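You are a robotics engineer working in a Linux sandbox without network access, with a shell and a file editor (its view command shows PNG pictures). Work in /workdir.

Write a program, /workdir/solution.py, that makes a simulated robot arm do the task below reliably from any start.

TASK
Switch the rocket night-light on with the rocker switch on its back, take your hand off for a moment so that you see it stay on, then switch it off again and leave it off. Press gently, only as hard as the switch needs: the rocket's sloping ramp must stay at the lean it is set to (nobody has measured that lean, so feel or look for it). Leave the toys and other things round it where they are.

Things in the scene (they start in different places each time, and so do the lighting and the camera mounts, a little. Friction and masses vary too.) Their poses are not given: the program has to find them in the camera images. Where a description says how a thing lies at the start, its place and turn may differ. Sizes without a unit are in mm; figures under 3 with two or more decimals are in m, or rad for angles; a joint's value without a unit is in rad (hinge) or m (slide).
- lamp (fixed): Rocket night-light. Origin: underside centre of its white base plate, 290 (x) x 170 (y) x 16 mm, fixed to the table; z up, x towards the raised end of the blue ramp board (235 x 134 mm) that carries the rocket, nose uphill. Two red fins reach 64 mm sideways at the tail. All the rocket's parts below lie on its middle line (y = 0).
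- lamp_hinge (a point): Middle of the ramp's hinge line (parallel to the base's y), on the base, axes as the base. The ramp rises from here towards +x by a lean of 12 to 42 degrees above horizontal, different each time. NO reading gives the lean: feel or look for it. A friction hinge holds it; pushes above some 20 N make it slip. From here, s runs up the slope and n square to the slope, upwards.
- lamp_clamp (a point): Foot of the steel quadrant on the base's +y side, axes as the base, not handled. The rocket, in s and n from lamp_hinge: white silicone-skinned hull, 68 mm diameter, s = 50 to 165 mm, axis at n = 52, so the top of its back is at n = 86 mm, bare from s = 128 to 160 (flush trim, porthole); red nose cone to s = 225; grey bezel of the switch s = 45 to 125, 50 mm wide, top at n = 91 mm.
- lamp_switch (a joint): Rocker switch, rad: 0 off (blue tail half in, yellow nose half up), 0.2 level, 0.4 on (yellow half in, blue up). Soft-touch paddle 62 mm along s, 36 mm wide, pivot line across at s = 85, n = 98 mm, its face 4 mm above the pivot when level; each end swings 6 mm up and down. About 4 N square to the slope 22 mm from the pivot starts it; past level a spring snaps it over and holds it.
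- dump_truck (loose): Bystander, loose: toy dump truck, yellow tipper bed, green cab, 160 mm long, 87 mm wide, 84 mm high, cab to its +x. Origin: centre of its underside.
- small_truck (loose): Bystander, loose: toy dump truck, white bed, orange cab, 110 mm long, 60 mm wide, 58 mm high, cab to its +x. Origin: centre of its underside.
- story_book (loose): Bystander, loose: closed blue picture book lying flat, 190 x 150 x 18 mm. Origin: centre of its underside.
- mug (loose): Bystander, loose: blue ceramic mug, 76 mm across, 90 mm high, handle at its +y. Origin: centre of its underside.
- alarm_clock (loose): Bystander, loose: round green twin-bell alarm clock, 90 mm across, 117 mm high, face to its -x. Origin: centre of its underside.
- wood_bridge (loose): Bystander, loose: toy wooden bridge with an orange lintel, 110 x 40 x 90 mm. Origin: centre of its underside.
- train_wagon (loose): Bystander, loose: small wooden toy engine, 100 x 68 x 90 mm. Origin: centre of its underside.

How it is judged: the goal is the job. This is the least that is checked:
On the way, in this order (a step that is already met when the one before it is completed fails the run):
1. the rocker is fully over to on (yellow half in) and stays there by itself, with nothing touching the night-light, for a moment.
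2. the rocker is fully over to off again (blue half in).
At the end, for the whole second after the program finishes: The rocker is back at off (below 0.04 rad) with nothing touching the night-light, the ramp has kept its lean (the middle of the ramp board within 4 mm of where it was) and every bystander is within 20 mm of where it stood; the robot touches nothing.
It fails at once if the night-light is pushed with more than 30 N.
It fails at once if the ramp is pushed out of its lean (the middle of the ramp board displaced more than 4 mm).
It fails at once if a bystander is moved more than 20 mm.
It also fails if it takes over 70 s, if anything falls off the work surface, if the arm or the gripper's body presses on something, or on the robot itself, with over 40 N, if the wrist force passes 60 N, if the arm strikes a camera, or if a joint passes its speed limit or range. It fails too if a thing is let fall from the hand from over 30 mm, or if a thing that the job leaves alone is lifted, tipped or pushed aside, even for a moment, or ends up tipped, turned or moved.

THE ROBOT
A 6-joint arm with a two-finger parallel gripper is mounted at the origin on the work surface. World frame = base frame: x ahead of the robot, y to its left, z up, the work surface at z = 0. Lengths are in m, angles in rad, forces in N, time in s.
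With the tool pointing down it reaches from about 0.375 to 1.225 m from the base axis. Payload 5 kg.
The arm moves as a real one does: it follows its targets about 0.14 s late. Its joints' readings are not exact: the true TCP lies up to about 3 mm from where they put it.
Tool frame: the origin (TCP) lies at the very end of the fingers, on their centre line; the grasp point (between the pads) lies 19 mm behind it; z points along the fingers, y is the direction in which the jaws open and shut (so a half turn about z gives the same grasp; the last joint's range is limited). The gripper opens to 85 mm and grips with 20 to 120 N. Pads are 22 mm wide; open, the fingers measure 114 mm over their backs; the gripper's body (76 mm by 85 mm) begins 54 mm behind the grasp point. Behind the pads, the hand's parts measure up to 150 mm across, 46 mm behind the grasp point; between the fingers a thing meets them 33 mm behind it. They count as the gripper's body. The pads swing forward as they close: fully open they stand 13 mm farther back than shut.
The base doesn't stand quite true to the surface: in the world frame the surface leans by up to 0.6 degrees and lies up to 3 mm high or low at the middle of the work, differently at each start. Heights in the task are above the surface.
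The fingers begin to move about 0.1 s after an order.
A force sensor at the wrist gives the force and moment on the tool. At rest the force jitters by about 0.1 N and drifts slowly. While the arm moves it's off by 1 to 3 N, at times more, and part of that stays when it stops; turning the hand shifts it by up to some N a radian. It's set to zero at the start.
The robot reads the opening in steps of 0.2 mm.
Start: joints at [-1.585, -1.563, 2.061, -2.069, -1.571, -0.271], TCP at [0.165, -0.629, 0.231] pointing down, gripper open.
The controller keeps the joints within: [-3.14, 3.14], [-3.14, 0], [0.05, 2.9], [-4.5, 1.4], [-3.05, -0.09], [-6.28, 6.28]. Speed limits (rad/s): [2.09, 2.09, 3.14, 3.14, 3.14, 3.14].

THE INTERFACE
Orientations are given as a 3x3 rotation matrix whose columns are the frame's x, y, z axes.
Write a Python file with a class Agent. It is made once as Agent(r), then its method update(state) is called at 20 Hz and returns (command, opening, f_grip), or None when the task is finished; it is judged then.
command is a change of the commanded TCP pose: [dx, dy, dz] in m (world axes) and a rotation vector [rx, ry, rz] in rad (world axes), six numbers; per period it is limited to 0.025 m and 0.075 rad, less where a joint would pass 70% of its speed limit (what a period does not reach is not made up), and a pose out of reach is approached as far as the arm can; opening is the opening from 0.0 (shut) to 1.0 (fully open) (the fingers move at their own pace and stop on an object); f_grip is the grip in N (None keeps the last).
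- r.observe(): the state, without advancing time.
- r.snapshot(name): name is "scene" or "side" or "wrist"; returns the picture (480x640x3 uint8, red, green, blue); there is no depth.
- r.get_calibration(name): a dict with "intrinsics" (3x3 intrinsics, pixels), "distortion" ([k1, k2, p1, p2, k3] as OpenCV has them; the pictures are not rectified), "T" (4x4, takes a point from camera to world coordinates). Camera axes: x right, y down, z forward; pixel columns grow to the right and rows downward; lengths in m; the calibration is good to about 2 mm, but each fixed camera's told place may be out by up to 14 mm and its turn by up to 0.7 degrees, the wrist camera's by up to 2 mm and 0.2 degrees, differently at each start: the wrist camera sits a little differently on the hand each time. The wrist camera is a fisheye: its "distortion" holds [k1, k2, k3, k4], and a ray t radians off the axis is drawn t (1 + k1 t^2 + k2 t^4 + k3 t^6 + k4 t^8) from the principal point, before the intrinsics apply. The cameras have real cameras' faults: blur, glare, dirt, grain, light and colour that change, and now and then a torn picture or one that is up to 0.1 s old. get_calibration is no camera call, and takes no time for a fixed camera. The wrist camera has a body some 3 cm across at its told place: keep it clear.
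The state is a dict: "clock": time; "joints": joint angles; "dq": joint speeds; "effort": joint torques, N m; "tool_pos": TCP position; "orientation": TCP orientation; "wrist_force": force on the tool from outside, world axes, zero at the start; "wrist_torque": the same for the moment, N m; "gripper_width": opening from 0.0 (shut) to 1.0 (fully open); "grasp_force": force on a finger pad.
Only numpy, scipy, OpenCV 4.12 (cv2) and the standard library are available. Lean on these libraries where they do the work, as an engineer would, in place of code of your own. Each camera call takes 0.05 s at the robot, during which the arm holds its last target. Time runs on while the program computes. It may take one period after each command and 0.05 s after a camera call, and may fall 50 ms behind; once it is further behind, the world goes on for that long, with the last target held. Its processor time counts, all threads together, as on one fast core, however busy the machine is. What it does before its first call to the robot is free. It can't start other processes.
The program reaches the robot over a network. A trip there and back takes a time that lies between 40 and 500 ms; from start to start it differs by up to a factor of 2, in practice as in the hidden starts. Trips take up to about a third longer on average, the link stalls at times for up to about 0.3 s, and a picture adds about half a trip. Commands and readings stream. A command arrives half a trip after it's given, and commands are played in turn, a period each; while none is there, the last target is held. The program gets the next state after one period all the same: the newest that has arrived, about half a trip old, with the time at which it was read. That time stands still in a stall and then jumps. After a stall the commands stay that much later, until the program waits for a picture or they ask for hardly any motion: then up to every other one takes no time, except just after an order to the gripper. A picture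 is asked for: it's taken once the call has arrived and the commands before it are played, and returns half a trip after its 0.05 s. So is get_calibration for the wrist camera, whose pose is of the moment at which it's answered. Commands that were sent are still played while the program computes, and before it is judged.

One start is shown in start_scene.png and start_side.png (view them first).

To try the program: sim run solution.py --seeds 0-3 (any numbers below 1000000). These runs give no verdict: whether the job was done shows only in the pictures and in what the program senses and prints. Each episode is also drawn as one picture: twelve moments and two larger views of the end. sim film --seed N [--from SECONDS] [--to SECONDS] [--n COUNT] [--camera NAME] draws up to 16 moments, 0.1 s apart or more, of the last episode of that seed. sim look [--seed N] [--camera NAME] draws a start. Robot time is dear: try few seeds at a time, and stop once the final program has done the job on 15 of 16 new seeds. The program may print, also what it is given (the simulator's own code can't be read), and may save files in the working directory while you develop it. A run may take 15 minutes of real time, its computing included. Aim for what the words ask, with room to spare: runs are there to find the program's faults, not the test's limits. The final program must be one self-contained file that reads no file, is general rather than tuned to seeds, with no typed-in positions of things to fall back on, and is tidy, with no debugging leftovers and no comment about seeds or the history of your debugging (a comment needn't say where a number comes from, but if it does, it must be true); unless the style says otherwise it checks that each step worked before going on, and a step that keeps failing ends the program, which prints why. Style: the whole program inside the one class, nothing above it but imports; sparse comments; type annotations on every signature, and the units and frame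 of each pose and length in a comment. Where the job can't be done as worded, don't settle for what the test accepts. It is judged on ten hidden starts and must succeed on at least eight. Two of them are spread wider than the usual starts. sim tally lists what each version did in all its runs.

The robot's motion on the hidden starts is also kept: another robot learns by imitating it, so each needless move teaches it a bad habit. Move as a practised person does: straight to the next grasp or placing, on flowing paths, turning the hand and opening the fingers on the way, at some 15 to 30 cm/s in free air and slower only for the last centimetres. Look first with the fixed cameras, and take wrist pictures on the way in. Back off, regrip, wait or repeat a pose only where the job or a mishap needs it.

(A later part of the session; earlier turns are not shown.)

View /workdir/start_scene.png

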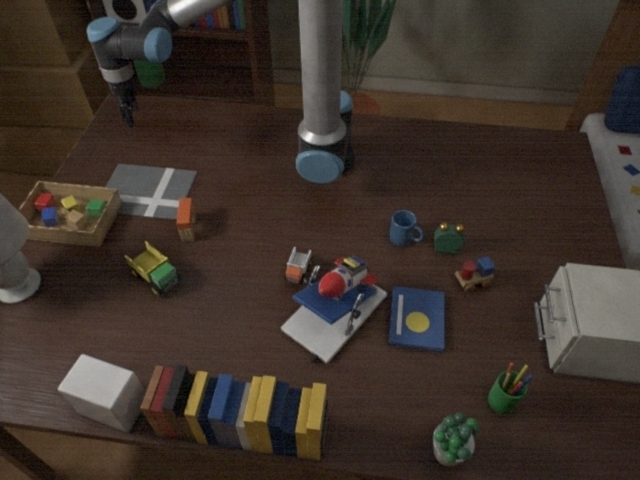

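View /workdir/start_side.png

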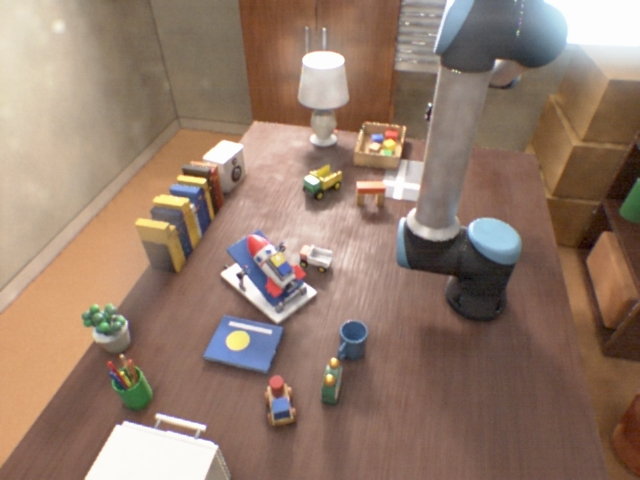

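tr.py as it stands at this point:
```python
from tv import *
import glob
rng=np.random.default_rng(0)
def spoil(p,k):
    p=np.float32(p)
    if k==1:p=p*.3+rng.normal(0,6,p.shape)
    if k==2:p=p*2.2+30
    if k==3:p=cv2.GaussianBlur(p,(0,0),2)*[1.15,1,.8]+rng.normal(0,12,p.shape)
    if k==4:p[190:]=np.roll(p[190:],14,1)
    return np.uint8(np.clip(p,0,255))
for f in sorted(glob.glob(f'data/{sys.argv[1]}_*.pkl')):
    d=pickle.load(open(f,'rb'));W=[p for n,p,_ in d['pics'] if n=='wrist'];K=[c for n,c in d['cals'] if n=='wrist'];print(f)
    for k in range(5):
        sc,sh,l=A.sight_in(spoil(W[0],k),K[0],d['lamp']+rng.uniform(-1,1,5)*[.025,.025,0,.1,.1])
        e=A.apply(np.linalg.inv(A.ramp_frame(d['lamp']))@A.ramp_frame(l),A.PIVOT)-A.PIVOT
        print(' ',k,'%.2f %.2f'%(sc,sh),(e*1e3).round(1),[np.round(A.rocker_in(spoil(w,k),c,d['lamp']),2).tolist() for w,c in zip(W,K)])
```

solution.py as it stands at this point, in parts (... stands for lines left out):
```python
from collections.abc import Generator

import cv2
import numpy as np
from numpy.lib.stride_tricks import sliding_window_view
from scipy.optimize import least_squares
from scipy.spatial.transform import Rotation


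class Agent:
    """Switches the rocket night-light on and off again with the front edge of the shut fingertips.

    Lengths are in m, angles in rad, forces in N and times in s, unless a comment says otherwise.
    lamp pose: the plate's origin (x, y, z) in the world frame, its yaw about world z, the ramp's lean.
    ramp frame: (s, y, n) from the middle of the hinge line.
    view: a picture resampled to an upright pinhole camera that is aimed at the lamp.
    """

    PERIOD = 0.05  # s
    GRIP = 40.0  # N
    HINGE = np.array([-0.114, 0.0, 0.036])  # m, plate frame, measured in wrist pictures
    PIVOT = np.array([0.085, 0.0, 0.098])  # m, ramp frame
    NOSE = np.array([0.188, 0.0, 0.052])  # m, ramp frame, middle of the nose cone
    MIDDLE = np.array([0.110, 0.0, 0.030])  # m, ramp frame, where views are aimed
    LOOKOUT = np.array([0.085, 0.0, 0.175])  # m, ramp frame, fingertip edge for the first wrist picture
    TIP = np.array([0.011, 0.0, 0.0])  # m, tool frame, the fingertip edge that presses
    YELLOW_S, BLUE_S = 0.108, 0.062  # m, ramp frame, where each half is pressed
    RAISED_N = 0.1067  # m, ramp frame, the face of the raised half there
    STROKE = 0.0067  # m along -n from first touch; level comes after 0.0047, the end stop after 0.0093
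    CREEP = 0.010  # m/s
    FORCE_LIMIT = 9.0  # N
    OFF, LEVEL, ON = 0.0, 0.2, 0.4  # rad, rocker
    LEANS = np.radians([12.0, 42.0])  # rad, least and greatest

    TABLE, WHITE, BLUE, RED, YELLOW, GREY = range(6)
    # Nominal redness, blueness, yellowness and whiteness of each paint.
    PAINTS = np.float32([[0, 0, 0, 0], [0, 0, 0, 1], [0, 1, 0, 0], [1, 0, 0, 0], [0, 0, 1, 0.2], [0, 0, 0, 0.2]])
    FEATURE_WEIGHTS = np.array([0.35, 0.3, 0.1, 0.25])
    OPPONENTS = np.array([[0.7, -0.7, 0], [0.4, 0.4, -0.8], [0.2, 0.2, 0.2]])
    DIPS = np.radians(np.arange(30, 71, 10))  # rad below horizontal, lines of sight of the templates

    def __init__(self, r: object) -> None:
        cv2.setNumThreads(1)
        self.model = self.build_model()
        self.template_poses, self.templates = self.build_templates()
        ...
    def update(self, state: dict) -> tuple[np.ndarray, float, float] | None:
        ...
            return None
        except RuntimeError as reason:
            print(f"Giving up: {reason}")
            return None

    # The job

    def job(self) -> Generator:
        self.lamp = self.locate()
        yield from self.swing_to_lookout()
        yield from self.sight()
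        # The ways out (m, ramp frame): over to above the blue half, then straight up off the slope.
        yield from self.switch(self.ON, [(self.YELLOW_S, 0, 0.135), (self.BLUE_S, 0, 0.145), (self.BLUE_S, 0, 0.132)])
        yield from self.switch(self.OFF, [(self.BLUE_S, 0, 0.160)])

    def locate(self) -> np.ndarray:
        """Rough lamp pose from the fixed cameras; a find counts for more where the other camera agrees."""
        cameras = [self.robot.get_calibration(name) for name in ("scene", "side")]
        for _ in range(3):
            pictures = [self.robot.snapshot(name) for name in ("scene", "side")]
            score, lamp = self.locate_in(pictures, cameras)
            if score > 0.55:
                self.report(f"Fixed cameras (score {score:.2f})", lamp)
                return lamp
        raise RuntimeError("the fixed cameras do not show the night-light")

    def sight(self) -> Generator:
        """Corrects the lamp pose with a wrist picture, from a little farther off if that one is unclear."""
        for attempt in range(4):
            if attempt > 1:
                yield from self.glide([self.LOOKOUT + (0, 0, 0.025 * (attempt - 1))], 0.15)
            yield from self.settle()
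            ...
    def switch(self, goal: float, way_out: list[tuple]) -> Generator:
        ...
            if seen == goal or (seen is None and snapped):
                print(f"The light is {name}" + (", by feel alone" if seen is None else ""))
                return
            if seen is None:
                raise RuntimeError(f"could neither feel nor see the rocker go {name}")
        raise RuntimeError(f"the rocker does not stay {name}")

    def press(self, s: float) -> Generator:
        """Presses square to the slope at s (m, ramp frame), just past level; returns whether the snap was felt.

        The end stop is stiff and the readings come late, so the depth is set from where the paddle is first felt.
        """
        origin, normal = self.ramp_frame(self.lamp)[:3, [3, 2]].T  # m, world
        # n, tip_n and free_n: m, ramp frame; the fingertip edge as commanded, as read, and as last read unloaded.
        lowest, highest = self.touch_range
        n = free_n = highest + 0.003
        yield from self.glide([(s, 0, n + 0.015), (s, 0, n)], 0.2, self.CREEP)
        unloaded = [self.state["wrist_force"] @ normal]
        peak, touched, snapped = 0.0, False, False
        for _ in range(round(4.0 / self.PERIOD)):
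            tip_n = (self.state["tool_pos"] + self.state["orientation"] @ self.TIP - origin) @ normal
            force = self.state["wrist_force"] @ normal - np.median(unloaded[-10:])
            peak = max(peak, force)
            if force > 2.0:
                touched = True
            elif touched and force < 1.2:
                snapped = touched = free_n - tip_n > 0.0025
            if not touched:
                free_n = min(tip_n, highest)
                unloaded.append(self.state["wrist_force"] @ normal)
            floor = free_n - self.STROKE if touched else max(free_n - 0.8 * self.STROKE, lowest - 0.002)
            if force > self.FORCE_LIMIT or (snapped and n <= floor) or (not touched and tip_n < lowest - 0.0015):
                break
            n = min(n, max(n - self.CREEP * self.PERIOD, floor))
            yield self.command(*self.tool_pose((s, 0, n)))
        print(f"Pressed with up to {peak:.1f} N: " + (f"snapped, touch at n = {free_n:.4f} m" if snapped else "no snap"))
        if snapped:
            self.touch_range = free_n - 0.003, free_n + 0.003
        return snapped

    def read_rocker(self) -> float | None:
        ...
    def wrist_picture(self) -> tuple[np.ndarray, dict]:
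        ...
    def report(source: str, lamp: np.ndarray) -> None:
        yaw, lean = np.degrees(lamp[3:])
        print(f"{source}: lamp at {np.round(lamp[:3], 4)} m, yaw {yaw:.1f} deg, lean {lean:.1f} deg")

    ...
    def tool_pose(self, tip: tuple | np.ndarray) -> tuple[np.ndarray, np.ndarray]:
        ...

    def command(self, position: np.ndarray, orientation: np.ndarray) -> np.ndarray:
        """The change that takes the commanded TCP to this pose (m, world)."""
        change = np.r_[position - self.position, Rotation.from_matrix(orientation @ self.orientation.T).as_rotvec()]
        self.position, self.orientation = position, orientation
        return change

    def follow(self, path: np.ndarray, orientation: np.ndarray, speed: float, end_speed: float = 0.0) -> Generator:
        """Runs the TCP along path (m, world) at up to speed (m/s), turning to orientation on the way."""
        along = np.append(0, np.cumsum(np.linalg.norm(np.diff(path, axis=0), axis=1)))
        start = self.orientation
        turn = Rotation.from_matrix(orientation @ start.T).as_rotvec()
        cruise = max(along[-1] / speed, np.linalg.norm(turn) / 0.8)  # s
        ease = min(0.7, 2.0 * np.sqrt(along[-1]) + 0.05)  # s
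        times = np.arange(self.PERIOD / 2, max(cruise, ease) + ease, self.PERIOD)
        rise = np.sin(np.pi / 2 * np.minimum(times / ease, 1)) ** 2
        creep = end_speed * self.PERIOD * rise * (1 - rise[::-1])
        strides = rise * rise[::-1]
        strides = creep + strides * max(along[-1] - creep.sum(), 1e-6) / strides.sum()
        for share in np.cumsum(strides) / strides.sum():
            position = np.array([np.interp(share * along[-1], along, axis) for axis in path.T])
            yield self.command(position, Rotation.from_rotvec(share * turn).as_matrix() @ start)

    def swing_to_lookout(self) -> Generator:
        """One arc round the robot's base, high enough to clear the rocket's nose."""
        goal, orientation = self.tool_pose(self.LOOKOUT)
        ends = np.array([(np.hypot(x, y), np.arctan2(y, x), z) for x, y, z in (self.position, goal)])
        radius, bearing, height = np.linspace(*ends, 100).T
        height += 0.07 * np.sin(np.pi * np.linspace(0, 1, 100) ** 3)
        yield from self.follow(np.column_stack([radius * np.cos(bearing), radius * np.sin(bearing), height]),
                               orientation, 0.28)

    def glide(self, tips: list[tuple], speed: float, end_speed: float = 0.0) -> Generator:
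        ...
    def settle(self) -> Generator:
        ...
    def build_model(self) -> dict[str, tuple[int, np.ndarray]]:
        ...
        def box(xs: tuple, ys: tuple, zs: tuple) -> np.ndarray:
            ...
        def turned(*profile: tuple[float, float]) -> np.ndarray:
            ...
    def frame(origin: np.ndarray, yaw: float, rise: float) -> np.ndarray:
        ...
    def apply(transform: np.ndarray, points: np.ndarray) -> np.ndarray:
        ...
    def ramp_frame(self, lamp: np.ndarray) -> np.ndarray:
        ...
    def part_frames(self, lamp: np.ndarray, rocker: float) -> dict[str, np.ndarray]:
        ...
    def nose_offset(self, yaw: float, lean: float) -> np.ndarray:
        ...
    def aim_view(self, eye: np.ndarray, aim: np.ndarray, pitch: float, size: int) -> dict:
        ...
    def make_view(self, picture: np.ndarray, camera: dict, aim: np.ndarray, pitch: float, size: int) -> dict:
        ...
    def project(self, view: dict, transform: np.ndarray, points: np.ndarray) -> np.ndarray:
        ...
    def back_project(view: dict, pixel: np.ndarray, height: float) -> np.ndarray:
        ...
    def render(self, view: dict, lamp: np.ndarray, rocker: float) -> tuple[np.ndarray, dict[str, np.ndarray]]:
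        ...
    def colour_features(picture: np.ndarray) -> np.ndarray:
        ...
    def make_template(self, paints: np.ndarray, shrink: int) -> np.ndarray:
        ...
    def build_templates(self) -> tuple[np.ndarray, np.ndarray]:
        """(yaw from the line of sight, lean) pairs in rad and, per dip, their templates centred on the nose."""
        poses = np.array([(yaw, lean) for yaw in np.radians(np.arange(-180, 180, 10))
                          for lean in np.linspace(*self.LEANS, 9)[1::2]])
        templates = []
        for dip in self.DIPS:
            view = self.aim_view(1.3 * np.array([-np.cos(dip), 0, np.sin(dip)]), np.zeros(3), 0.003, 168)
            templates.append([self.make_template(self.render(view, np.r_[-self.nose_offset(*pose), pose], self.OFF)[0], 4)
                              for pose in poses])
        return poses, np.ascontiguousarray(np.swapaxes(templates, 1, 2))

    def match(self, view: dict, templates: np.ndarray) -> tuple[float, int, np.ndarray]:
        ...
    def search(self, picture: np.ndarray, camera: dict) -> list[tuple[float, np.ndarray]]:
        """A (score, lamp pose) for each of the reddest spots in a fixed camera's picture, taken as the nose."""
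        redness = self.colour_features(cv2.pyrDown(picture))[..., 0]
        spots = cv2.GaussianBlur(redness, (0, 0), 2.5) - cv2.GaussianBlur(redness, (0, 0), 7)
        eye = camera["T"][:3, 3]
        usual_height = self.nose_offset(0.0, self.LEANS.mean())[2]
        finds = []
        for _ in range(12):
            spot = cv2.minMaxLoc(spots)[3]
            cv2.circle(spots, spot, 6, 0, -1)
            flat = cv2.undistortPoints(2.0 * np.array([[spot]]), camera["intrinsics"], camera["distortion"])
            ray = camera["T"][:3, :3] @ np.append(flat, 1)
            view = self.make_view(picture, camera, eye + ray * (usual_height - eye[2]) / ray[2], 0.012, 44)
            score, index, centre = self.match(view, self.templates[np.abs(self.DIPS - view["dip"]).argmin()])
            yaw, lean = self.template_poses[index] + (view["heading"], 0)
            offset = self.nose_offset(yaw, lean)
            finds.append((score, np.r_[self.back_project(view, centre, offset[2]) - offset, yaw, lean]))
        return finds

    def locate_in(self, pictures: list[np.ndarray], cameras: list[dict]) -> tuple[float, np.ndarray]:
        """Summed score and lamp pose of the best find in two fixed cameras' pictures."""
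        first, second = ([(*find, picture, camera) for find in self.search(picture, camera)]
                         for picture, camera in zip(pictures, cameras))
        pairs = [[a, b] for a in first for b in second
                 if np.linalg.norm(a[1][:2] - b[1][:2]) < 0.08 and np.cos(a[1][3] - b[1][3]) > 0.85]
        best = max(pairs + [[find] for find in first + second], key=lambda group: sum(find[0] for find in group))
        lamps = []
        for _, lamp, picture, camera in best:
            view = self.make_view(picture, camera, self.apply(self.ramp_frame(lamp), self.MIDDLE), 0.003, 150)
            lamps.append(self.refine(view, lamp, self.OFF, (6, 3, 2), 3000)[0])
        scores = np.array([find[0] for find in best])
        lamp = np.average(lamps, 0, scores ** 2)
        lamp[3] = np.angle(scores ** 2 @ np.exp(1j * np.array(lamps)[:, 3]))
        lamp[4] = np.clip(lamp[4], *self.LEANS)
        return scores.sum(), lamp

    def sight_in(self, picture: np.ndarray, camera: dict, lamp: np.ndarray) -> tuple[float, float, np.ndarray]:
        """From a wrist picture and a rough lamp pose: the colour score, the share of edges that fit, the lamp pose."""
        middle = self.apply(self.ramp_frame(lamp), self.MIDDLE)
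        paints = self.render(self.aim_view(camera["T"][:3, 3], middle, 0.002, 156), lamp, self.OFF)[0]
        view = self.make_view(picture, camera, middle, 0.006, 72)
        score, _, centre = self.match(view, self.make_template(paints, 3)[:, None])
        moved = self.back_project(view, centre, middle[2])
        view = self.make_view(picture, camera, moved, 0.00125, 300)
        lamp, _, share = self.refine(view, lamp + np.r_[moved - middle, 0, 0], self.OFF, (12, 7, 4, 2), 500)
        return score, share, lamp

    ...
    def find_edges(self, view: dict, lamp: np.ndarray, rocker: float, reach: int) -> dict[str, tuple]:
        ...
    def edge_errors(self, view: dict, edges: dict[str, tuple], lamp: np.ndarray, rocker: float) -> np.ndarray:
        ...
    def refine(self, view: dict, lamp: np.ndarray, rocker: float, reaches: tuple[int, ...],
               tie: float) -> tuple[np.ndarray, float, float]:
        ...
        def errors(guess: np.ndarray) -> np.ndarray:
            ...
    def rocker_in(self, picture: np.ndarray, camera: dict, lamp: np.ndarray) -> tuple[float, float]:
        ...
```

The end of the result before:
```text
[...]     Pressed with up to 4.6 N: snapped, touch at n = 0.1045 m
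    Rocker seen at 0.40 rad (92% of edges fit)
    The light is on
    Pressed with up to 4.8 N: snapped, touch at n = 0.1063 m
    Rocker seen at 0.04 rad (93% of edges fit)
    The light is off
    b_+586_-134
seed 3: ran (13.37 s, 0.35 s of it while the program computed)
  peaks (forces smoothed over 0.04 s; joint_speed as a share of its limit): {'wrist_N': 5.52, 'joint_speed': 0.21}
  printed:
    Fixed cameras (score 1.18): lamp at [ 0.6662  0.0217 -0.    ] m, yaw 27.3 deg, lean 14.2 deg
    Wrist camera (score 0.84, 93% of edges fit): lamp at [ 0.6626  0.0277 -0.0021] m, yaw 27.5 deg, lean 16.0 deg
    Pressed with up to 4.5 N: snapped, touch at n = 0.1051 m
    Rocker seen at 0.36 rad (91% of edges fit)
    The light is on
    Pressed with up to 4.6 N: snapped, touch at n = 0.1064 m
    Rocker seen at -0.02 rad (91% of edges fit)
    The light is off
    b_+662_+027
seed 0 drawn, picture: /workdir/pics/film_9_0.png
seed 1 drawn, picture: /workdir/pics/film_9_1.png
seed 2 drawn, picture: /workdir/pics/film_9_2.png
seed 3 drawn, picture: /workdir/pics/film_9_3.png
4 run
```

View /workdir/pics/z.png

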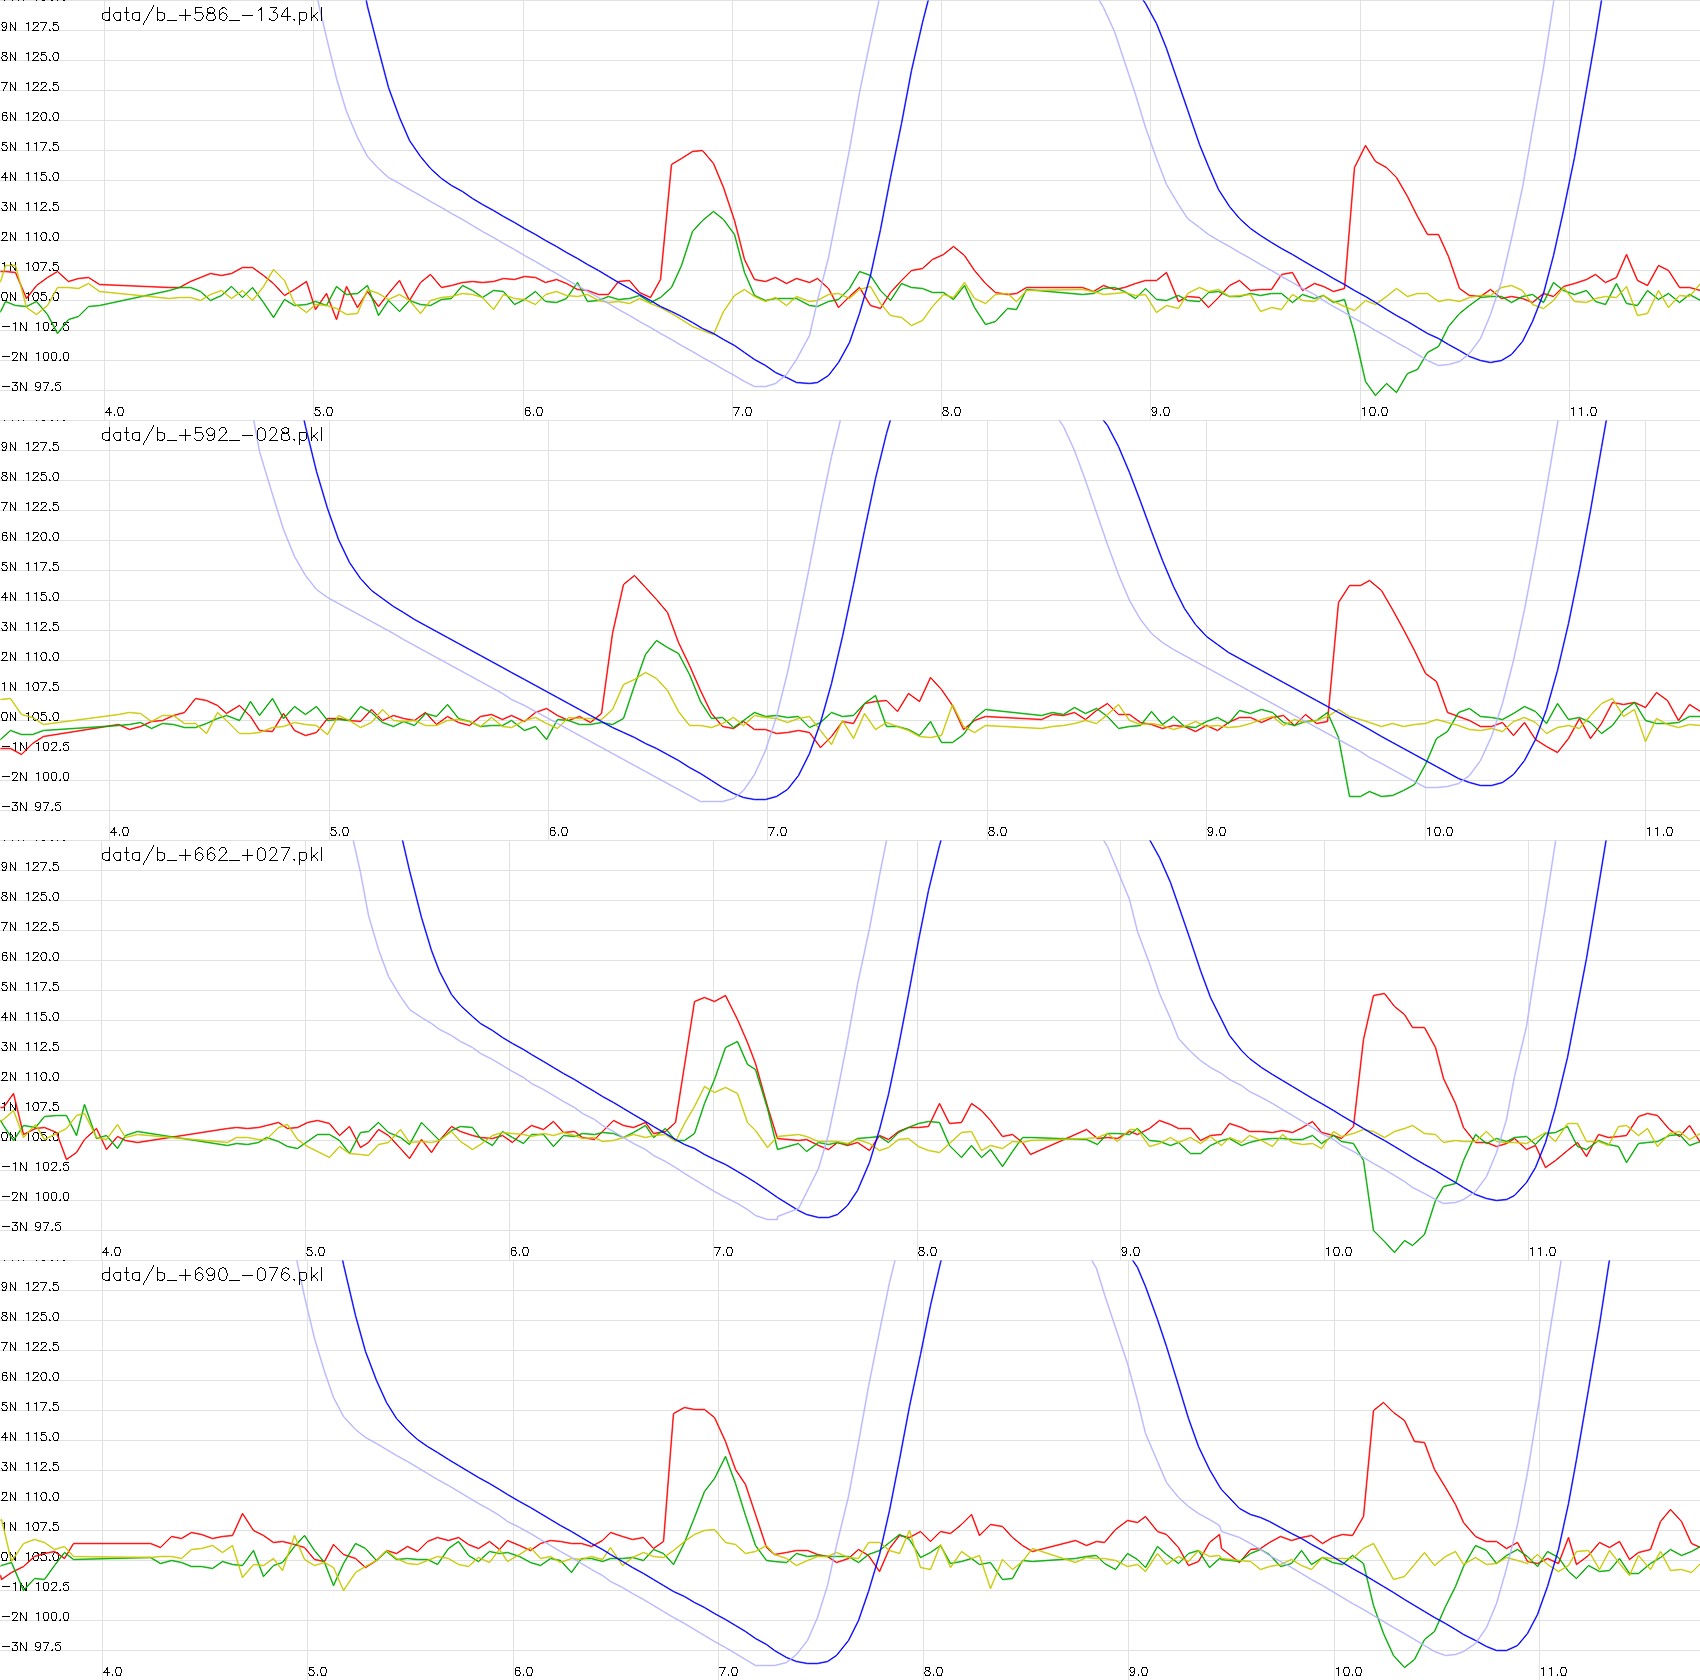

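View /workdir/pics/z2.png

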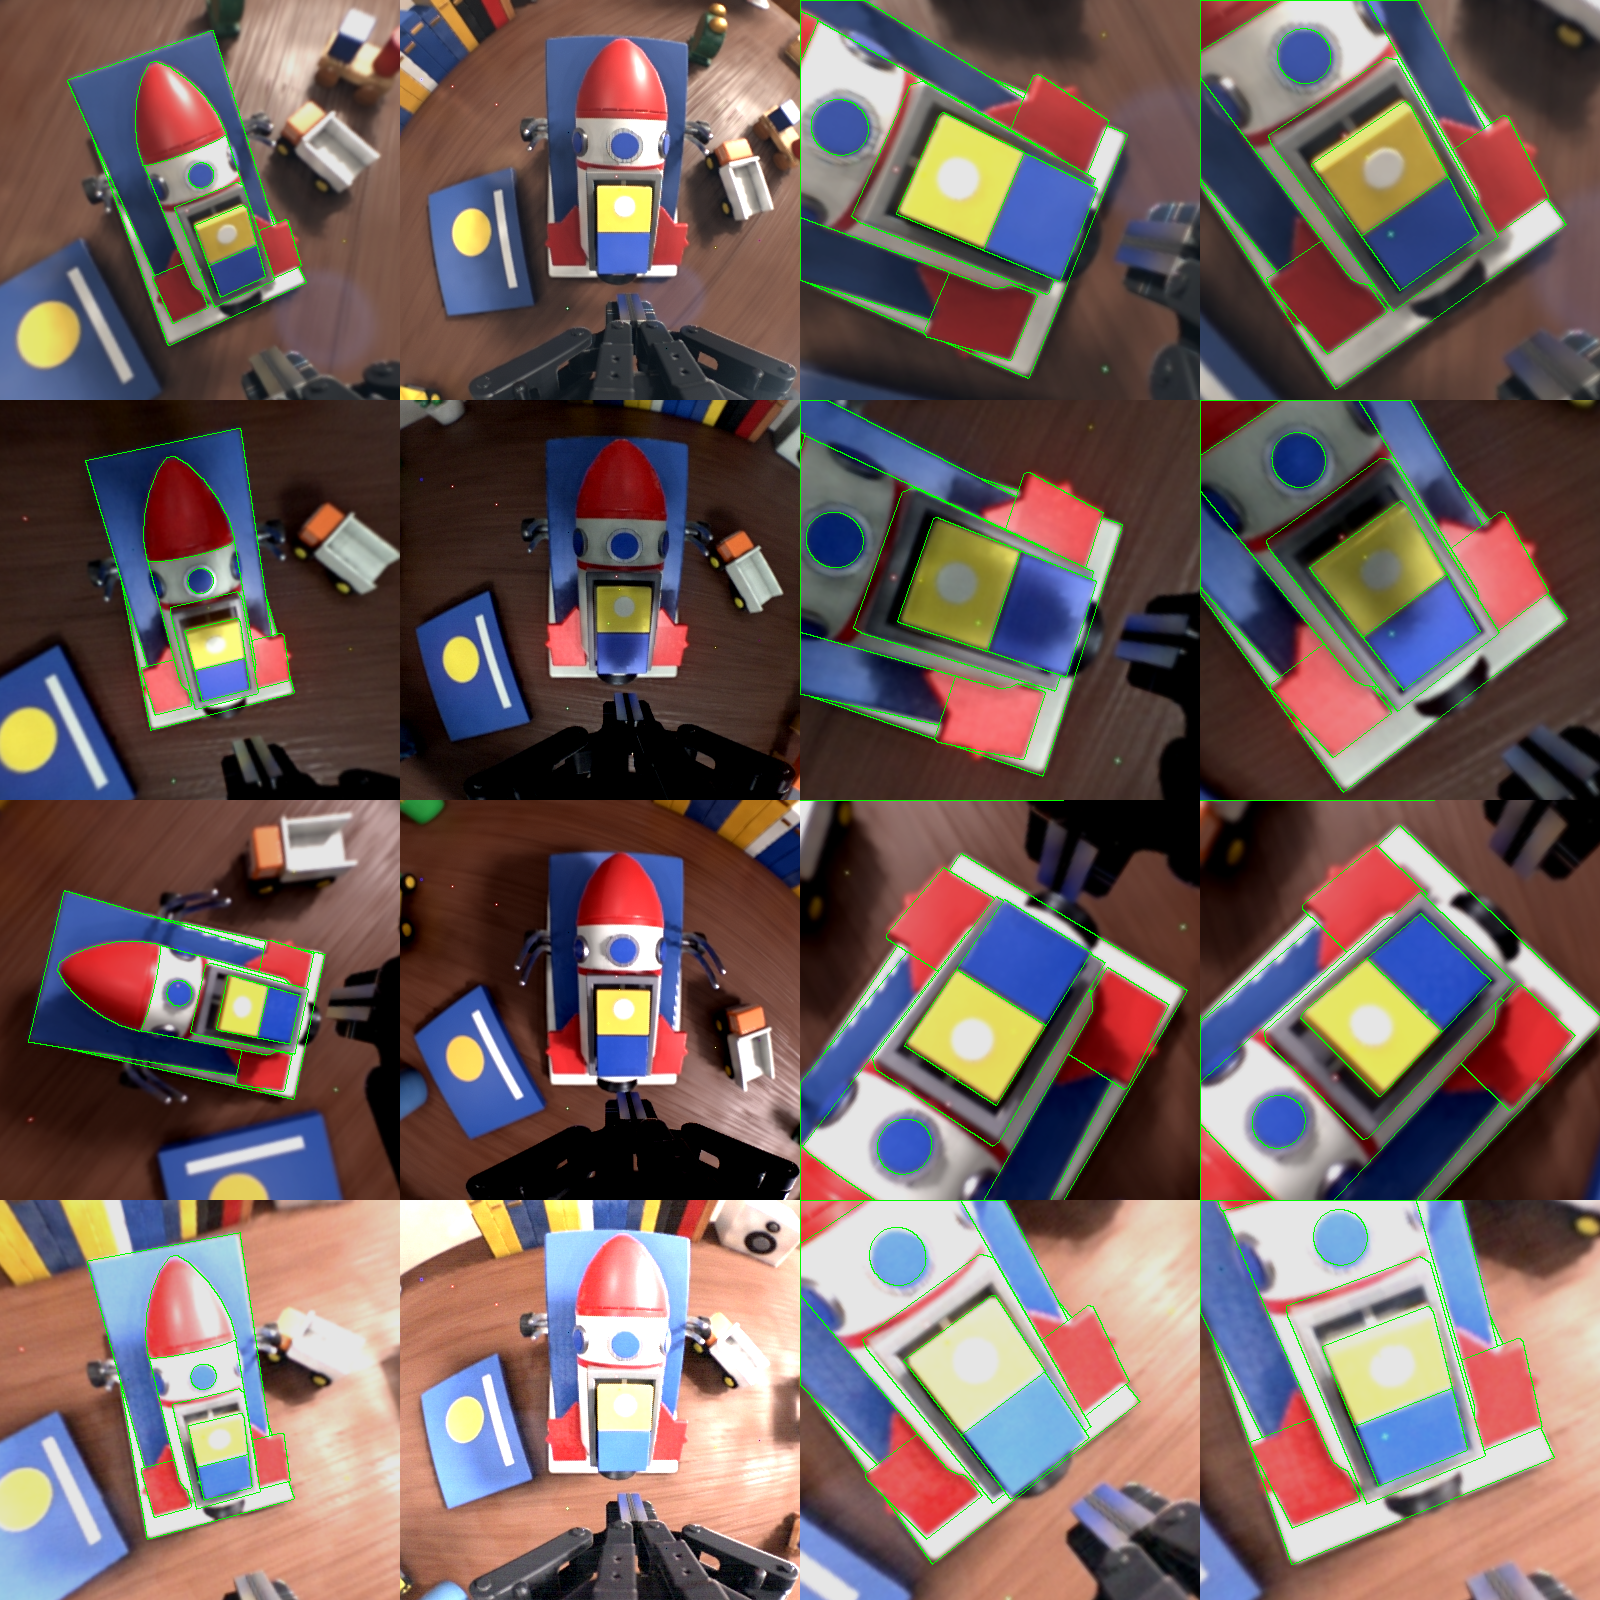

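```bash
cd /workdir; python3 - <<'E'
s=open('solution.py').read()
def rep(a,b):
    global s
    assert a in s,a
    s=s.replace(a,b)
rep("np.array([0.011, 0.0, 0.0])  # m, tool frame, the fingertip edge that presses","np.array([0.0085, 0.0, 0.0])  # m, tool frame, where the fingertips' front edge bears on the paddle")
rep("import Generator\n","import Generator\nfrom typing import Any\n");rep("r: object","r: Any")
rep("def press(self, s: float) -> Generator:","def press(self, s: float) -> Generator[np.ndarray, None, bool]:")
rep("-> Generator:","-> Generator[np.ndarray, None, None]:")
rep("if score > 0.55:","if score > 0.25:")
rep('''"""Summed score and lamp pose of the best find in two fixed cameras' pictures."""''','''"""Lamp pose of the best find in two fixed cameras' pictures, after its summed score above clutter's."""''')
rep("key=lambda group: sum(find[0] for find in group))","\n                   key=lambda group: sum(find[0] - self.CLUTTER_SCORE for find in group))")
rep("first + second], \n","first + second],\n")
rep("return scores.sum(), lamp","return (scores - self.CLUTTER_SCORE).sum(), lamp")
rep("    OPPONENTS =","    CLUTTER_SCORE = 0.3\n    OPPONENTS =")
rep('''        yaw, lean = np.degrees(lamp[3:])
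        print(f"{source}: lamp at {np.round(lamp[:3], 4)} m, yaw''','''        x, y, z = lamp[:3]  # m, world
        yaw, lean = np.degrees(lamp[3:])
        print(f"{source}: lamp at ({x:.3f}, {y:.3f}, {z:.3f}) m, yaw''')
rep('''    def follow(self, path: np.ndarray, orientation: np.ndarray, speed: float, end_speed''','''    def follow(self, path: np.ndarray, orientation: np.ndarray, speed: float,
               end_speed''')
rep("turning to orientation on the way","turning to orientation (tool to world) on the way")
rep('''            templates.append([self.make_template(self.render(view, np.r_[-self.nose_offset(*pose), pose], self.OFF)[0], 4)
                              for pose in poses])
''','''            lamps = (np.r_[-self.nose_offset(*pose), pose] for pose in poses)
            templates.append([self.make_template(self.render(view, lamp, self.OFF)[0], 4) for lamp in lamps])
''')
rep('''        print(f"Pressed with up to {peak:.1f} N: " + (f"snapped, touch at n = {free_n:.4f} m" if snapped else "no snap"))
''','''        outcome = f"touched at n = {free_n:.4f} m and snapped" if snapped else "no snap"
        print(f"Pressed with up to {peak:.1f} N: {outcome}")
''')
rep('''    view: a picture''','''    camera: a calibration, whose "T" takes camera to world coordinates.
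    view: a picture''')
rep("goal, orientation = self.tool_pose(self.LOOKOUT)\n","goal, orientation = self.tool_pose(self.LOOKOUT)  # m, world; the arc is in cylindrical world coordinates\n")
rep("        eye = camera[\"T\"][:3, 3]\n        usual_height = self.nose_offset(0.0, self.LEANS.mean())[2]\n","        eye = camera[\"T\"][:3, 3]  # m, world\n        usual_height = self.nose_offset(0.0, self.LEANS.mean())[2]  # m, world\n")
rep("        middle = self.apply(self.ramp_frame(lamp), self.MIDDLE)\n","        middle = self.apply(self.ramp_frame(lamp), self.MIDDLE)  # m, world\n")
open('solution.py','w').write(s)
E
awk 'length>120{print FILENAME": "FNR}' solution.py; export OMP_NUM_THREADS=1; python3 tv.py | cut -c1-70 | head -24; python3 tr.py b; sed -n 1,200p solution.py
```

View /workdir/pics/film_9_2.png

```text
solution.py: 187
0 | 1.00 [ 0.683 -0.072 -0.   ] [-9. 35.] 0.23s | true 0.83 #1 false 0
1 | 0.83 [ 0.59  -0.031 -0.   ] [ 7. 28.] 0.22s | true 0.66 #1 false 0
2 | 0.87 [ 0.571 -0.108 -0.   ] [-51.  28.] 0.26s | true 0.82 #1 false
3 | 0.55 [ 0.653  0.045 -0.   ] [26. 13.] 0.30s | true 0.75 #1 false 0
4 | 0.82 [ 0.724 -0.019 -0.   ] [-38.  29.] 0.21s | true 0.78 #1 false
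5 | 0.75 [ 0.69   0.156 -0.   ] [-5. 12.] 0.21s | true 0.71 #0 false 0
6 | 0.93 [ 0.657  0.042 -0.   ] [-4. 40.] 0.21s | true 0.89 #1 false 0
7 | 0.82 [ 0.702 -0.101 -0.   ] [ 3. 26.] 0.26s | true 0.80 #2 false 0
8 | 0.95 [ 0.674  0.137 -0.   ] [24. 38.] 0.27s | true 0.82 #6 false 0
9 | 0.88 [ 0.66   0.028 -0.   ] [24. 33.] 0.29s | true 0.79 #1 false 0
10 | 0.85 [ 0.715 -0.074 -0.   ] [-17.  26.] 0.22s | true 0.78 #1 fals
11 | 0.76 [ 0.668 -0.114 -0.   ] [-31.  21.] 0.25s | true 0.80 #2 fals
12 | 0.87 [ 0.585 -0.083 -0.   ] [-12.  15.] 0.23s | true 0.70 #0 fals
13 | 0.71 [ 0.727 -0.003 -0.   ] [-15.  12.] 0.23s | true 0.67 #1 fals
14 | 0.84 [ 0.624 -0.111 -0.   ] [-9. 29.] 0.22s | true 0.76 #1 false 
15 | 0.97 [ 0.683  0.165 -0.   ] [-34.  28.] 0.24s | true 0.80 #1 fals
16 | 0.78 [0.621 0.053 0.   ] [ 4. 30.] 0.21s | true 0.74 #1 false 0.3
17 | 0.78 [ 0.604 -0.124 -0.   ] [-27.  17.] 0.20s | true 0.77 #1 fals
18 | 0.94 [ 0.687  0.11  -0.   ] [-8. 40.] 0.19s | true 0.84 #1 false 
19 | 0.78 [ 0.736 -0.062 -0.   ] [ 9. 28.] 0.22s | true 0.76 #1 false 
20 | 0.89 [ 0.608  0.052 -0.   ] [-9. 22.] 0.17s | true 0.79 #1 false 
21 | 0.77 [ 0.689  0.11  -0.   ] [-24.  28.] 0.17s | true 0.71 #0 fals
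22 | 0.85 [ 0.598  0.066 -0.   ] [25. 25.] 0.22s | true 0.79 #1 false 
23 | 0.95 [ 0.676  0.14  -0.   ] [-11.  32.] 0.22s | true 0.84 #1 fals
data/b_+586_-134.pkl
  0 0.68 0.95 [-0.  0. -0.] [[0.04, 0.96], [0.4, 0.92], [0.04, 0.93]]
  1 0.78 0.92 [-0.   0.  -0.2] [[0.08, 0.94], [0.38, 0.91], [0.05, 0.9]]
  2 0.59 0.86 [ 0.1  0.4 -1.7] [[0.13, 0.86], [0.44, 0.8], [0.13, 0.84]]
  3 0.70 0.92 [ 0.2 -0.2  0.2] [[0.09, 0.92], [0.37, 0.93], [0.11, 0.9]]
  4 0.66 0.57 [  0.1 -13.3  -1.6] [[0.07, 0.93], [0.41, 0.86], [0.06, 0.91]]
data/b_+592_-028.pkl
  0 0.72 0.94 [ 0. -0.  0.] [[0.03, 0.94], [0.4, 0.92], [0.03, 0.93]]
  1 0.78 0.91 [ 0.   0.  -0.1] [[0.04, 0.92], [0.39, 0.92], [0.02, 0.91]]
  2 0.56 0.85 [ 0.4 -0.2  1.6] [[-0.06, 0.85], [0.49, 0.88], [0.12, 0.86]]
  3 0.69 0.90 [-0.1 -0.2 -0. ] [[0.05, 0.9], [0.33, 0.92], [0.04, 0.9]]
  4 0.69 0.88 [ 0.1 -0.2  0.4] [[0.05, 0.88], [0.37, 0.87], [0.04, 0.91]]
data/b_+662_+027.pkl
  0 0.76 0.93 [-0.  0. -0.] [[0.01, 0.93], [0.36, 0.91], [-0.02, 0.91]]
  1 0.71 0.91 [ 0.  -0.   0.1] [[0.0, 0.91], [0.36, 0.9], [-0.02, 0.89]]
  2 0.46 0.78 [ 1.2 -0.6  2.7] [[-0.03, 0.77], [0.25, 0.77], [0.03, 0.82]]
  3 0.72 0.90 [-0.1 -0.1 -0. ] [[0.0, 0.9], [0.32, 0.92], [-0.01, 0.89]]
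  4 0.74 0.54 [ -0.4 -12.9  -0.5] [[-0.09, 0.87], [0.35, 0.85], [-0.06, 0.89]]
data/b_+690_-076.pkl
  0 0.58 0.89 [ 0.  -0.  -0.1] [[0.03, 0.89], [0.44, 0.92], [0.02, 0.85]]
  1 0.68 0.89 [ 0.1 -0.   0. ] [[0.04, 0.85], [0.45, 0.9], [0.02, 0.85]]
  2 0.23 0.65 [0.4 1.1 4.7] [[0.12, 0.58], [0.51, 0.7], [0.42, 0.65]]
  3 0.51 0.88 [ 0.3 -0.3 -0.4] [[0.11, 0.89], [0.45, 0.9], [0.05, 0.83]]
  4 0.56 0.85 [ 0.1 -1.1  0.3] [[0.05, 0.86], [0.45, 0.86], [0.03, 0.83]]
from collections.abc import Generator
from typing import Any

import cv2
import numpy as np
from numpy.lib.stride_tricks import sliding_window_view
from scipy.optimize import least_squares
from scipy.spatial.transform import Rotation


class Agent:
    """Switches the rocket night-light on and off again with the front edge of the shut fingertips.

    Lengths are in m, angles in rad, forces in N and times in s, unless a comment says otherwise.
    lamp pose: the plate's origin (x, y, z) in the world frame, its yaw about world z, the ramp's lean.
    ramp frame: (s, y, n) from the middle of the hinge line.
    camera: a calibration, whose "T" takes camera to world coordinates.
    view: a picture resampled to an upright pinhole camera that is aimed at the lamp.
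    """

    PERIOD = 0.05  # s
    GRIP = 40.0  # N
    HINGE = np.array([-0.114, 0.0, 0.036])  # m, plate frame, measured in wrist pictures
    PIVOT = np.array([0.085, 0.0, 0.098])  # m, ramp frame
    NOSE = np.array([0.188, 0.0, 0.052])  # m, ramp frame, middle of the nose cone
    MIDDLE = np.array([0.110, 0.0, 0.030])  # m, ramp frame, where views are aimed
    LOOKOUT = np.array([0.085, 0.0, 0.175])  # m, ramp frame, fingertip edge for the first wrist picture
    TIP = np.array([0.0085, 0.0, 0.0])  # m, tool frame, where the fingertips' front edge bears on the paddle
    YELLOW_S, BLUE_S = 0.108, 0.062  # m, ramp frame, where each half is pressed
    RAISED_N = 0.1067  # m, ramp frame, the face of the raised half there
    STROKE = 0.0067  # m along -n from first touch; level comes after 0.0047, the end stop after 0.0093
    CREEP = 0.010  # m/s
    FORCE_LIMIT = 9.0  # N
    OFF, LEVEL, ON = 0.0, 0.2, 0.4  # rad, rocker
    LEANS = np.radians([12.0, 42.0])  # rad, least and greatest

    TABLE, WHITE, BLUE, RED, YELLOW, GREY = range(6)
    # Nominal redness, blueness, yellowness and whiteness of each paint.
    PAINTS = np.float32([[0, 0, 0, 0], [0, 0, 0, 1], [0, 1, 0, 0], [1, 0, 0, 0], [0, 0, 1, 0.2], [0, 0, 0, 0.2]])
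    FEATURE_WEIGHTS = np.array([0.35, 0.3, 0.1, 0.25])
    CLUTTER_SCORE = 0.3
    OPPONENTS = np.array([[0.7, -0.7, 0], [0.4, 0.4, -0.8], [0.2, 0.2, 0.2]])
    DIPS = np.radians(np.arange(30, 71, 10))  # rad below horizontal, lines of sight of the templates

    def __init__(self, r: Any) -> None:
        cv2.setNumThreads(1)
        self.model = self.build_model()
        self.template_poses, self.templates = self.build_templates()
        self.robot = r
        self.state = r.observe()
        self.position = np.array(self.state["tool_pos"])  # m, world, commanded TCP
        self.orientation = np.array(self.state["orientation"])  # tool to world, commanded
        self.lamp = np.zeros(5)  # lamp pose
        self.touch_range = self.RAISED_N - 0.007, self.RAISED_N + 0.005  # m, ramp frame, n of the first touch
        self.steps = self.job()

    def update(self, state: dict) -> tuple[np.ndarray, float, float] | None:
        self.state = state
        try:
            return next(self.steps), 0.0, self.GRIP
        except StopIteration:
            return None
        except RuntimeError as reason:
            print(f"Giving up: {reason}")
            return None

    # The job

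    def job(self) -> Generator[np.ndarray, None, None]:
        self.lamp = self.locate()
        yield from self.swing_to_lookout()
        yield from self.sight()
        # The ways out (m, ramp frame): over to above the blue half, then straight up off the slope.
        yield from self.switch(self.ON, [(self.YELLOW_S, 0, 0.135), (self.BLUE_S, 0, 0.145), (self.BLUE_S, 0, 0.132)])
        yield from self.switch(self.OFF, [(self.BLUE_S, 0, 0.160)])

    def locate(self) -> np.ndarray:
        """Rough lamp pose from the fixed cameras; a find counts for more where the other camera agrees."""
        cameras = [self.robot.get_calibration(name) for name in ("scene", "side")]
        for _ in range(3):
            pictures = [self.robot.snapshot(name) for name in ("scene", "side")]
            score, lamp = self.locate_in(pictures, cameras)
            if score > 0.25:
                self.report(f"Fixed cameras (score {score:.2f})", lamp)
                return lamp
        raise RuntimeError("the fixed cameras do not show the night-light")

    def sight(self) -> Generator[np.ndarray, None, None]:
        """Corrects the lamp pose with a wrist picture, from a little farther off if that one is unclear."""
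        for attempt in range(4):
            if attempt > 1:
                yield from self.glide([self.LOOKOUT + (0, 0, 0.025 * (attempt - 1))], 0.15)
            yield from self.settle()
            score, share, lamp = self.sight_in(*self.wrist_picture(), self.lamp)
            self.report(f"Wrist camera (score {score:.2f}, {share:.0%} of edges fit)", lamp)
            if score > 0.4 and share > 0.65 and abs(lamp[2]) < 0.015:
                self.lamp = lamp
                return
        raise RuntimeError("the wrist camera does not show the night-light clearly")

    def switch(self, goal: float, way_out: list[tuple]) -> Generator[np.ndarray, None, None]:
        """Presses the rocker over to goal (rad), leaves by way_out (m, ramp frame) and looks whether it stays."""
        name, s = ("on", self.YELLOW_S) if goal == self.ON else ("off", self.BLUE_S)
        for _ in range(3):
            snapped = yield from self.press(s)
            yield from self.glide(way_out, 0.2)
            yield from self.settle()
            seen = self.read_rocker()
            if seen == goal or (seen is None and snapped):
                print(f"The light is {name}" + (", by feel alone" if seen is None else ""))
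                return
            if seen is None:
                raise RuntimeError(f"could neither feel nor see the rocker go {name}")
        raise RuntimeError(f"the rocker does not stay {name}")

    def press(self, s: float) -> Generator[np.ndarray, None, bool]:
        """Presses square to the slope at s (m, ramp frame), just past level; returns whether the snap was felt.

        The end stop is stiff and the readings come late, so the depth is set from where the paddle is first felt.
        """
        origin, normal = self.ramp_frame(self.lamp)[:3, [3, 2]].T  # m, world
        # n, tip_n and free_n: m, ramp frame; the fingertip edge as commanded, as read, and as last read unloaded.
        lowest, highest = self.touch_range
        n = free_n = highest + 0.003
        yield from self.glide([(s, 0, n + 0.015), (s, 0, n)], 0.2, self.CREEP)
        unloaded = [self.state["wrist_force"] @ normal]
        peak, touched, snapped = 0.0, False, False
        for _ in range(round(4.0 / self.PERIOD)):
            tip_n = (self.state["tool_pos"] + self.state["orientation"] @ self.TIP - origin) @ normal
            force = self.state["wrist_force"] @ normal - np.median(unloaded[-10:])
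            peak = max(peak, force)
            if force > 2.0:
                touched = True
            elif touched and force < 1.2:
                snapped = touched = free_n - tip_n > 0.0025
            if not touched:
                free_n = min(tip_n, highest)
                unloaded.append(self.state["wrist_force"] @ normal)
            floor = free_n - self.STROKE if touched else max(free_n - 0.8 * self.STROKE, lowest - 0.002)
            if force > self.FORCE_LIMIT or (snapped and n <= floor) or (not touched and tip_n < lowest - 0.0015):
                break
            n = min(n, max(n - self.CREEP * self.PERIOD, floor))
            yield self.command(*self.tool_pose((s, 0, n)))
        outcome = f"touched at n = {free_n:.4f} m and snapped" if snapped else "no snap"
        print(f"Pressed with up to {peak:.1f} N: {outcome}")
        if snapped:
            self.touch_range = free_n - 0.003, free_n + 0.003
        return snapped

    def read_rocker(self) -> float | None:
        """ON or OFF as the wrist camera shows it, None if the pictures are unclear."""
        for _ in range(3):
            rocker, share = self.rocker_in(*self.wrist_picture(), self.lamp)
            print(f"Rocker seen at {rocker:.2f} rad ({share:.0%} of edges fit)")
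            if share > 0.55 and 0.1 < abs(rocker - self.LEVEL) < 0.35:
                return self.ON if rocker > self.LEVEL else self.OFF
        return None

    def wrist_picture(self) -> tuple[np.ndarray, dict]:
        return self.robot.snapshot("wrist"), self.robot.get_calibration("wrist")

    @staticmethod
    def report(source: str, lamp: np.ndarray) -> None:
        x, y, z = lamp[:3]  # m, world
        yaw, lean = np.degrees(lamp[3:])
        print(f"{source}: lamp at ({x:.3f}, {y:.3f}, {z:.3f}) m, yaw {yaw:.1f} deg, lean {lean:.1f} deg")

    # Motion

    def tool_pose(self, tip: tuple | np.ndarray) -> tuple[np.ndarray, np.ndarray]:
        """TCP position (m, world) and orientation that put the fingertip edge at tip (m, ramp frame).

        The hand tilts only part of the way with the ramp: square to a steep one, the wrist would be out of reach.
        """
        tilt = 0.6 * np.clip(self.lamp[4] - self.LEANS[0], 0, np.ptp(self.LEANS))
        orientation = self.frame(np.zeros(3), self.lamp[3], tilt)[:3, :3] * (1, -1, -1)
        return self.apply(self.ramp_frame(self.lamp), np.asarray(tip)) - orientation @ self.TIP, orientation

    def command(self, position: np.ndarray, orientation: np.ndarray) -> np.ndarray:
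        """The change that takes the commanded TCP to this pose (m, world)."""
        change = np.r_[position - self.position, Rotation.from_matrix(orientation @ self.orientation.T).as_rotvec()]
        self.position, self.orientation = position, orientation
        return change

    def follow(self, path: np.ndarray, orientation: np.ndarray, speed: float,
               end_speed: float = 0.0) -> Generator[np.ndarray, None, None]:
        """Runs the TCP along path (m, world) at up to speed (m/s), turning to orientation (tool to world) on the way."""
        along = np.append(0, np.cumsum(np.linalg.norm(np.diff(path, axis=0), axis=1)))
        start = self.orientation
        turn = Rotation.from_matrix(orientation @ start.T).as_rotvec()
        cruise = max(along[-1] / speed, np.linalg.norm(turn) / 0.8)  # s
        ease = min(0.7, 2.0 * np.sqrt(along[-1]) + 0.05)  # s
        times = np.arange(self.PERIOD / 2, max(cruise, ease) + ease, self.PERIOD)
        rise = np.sin(np.pi / 2 * np.minimum(times / ease, 1)) ** 2
        creep = end_speed * self.PERIOD * rise * (1 - rise[::-1])
        strides = rise * rise[::-1]
        strides = creep + strides * max(along[-1] - creep.sum(), 1e-6) / strides.sum()
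        for share in np.cumsum(strides) / strides.sum():
            position = np.array([np.interp(share * along[-1], along, axis) for axis in path.T])
            yield self.command(position, Rotation.from_rotvec(share * turn).as_matrix() @ start)
```

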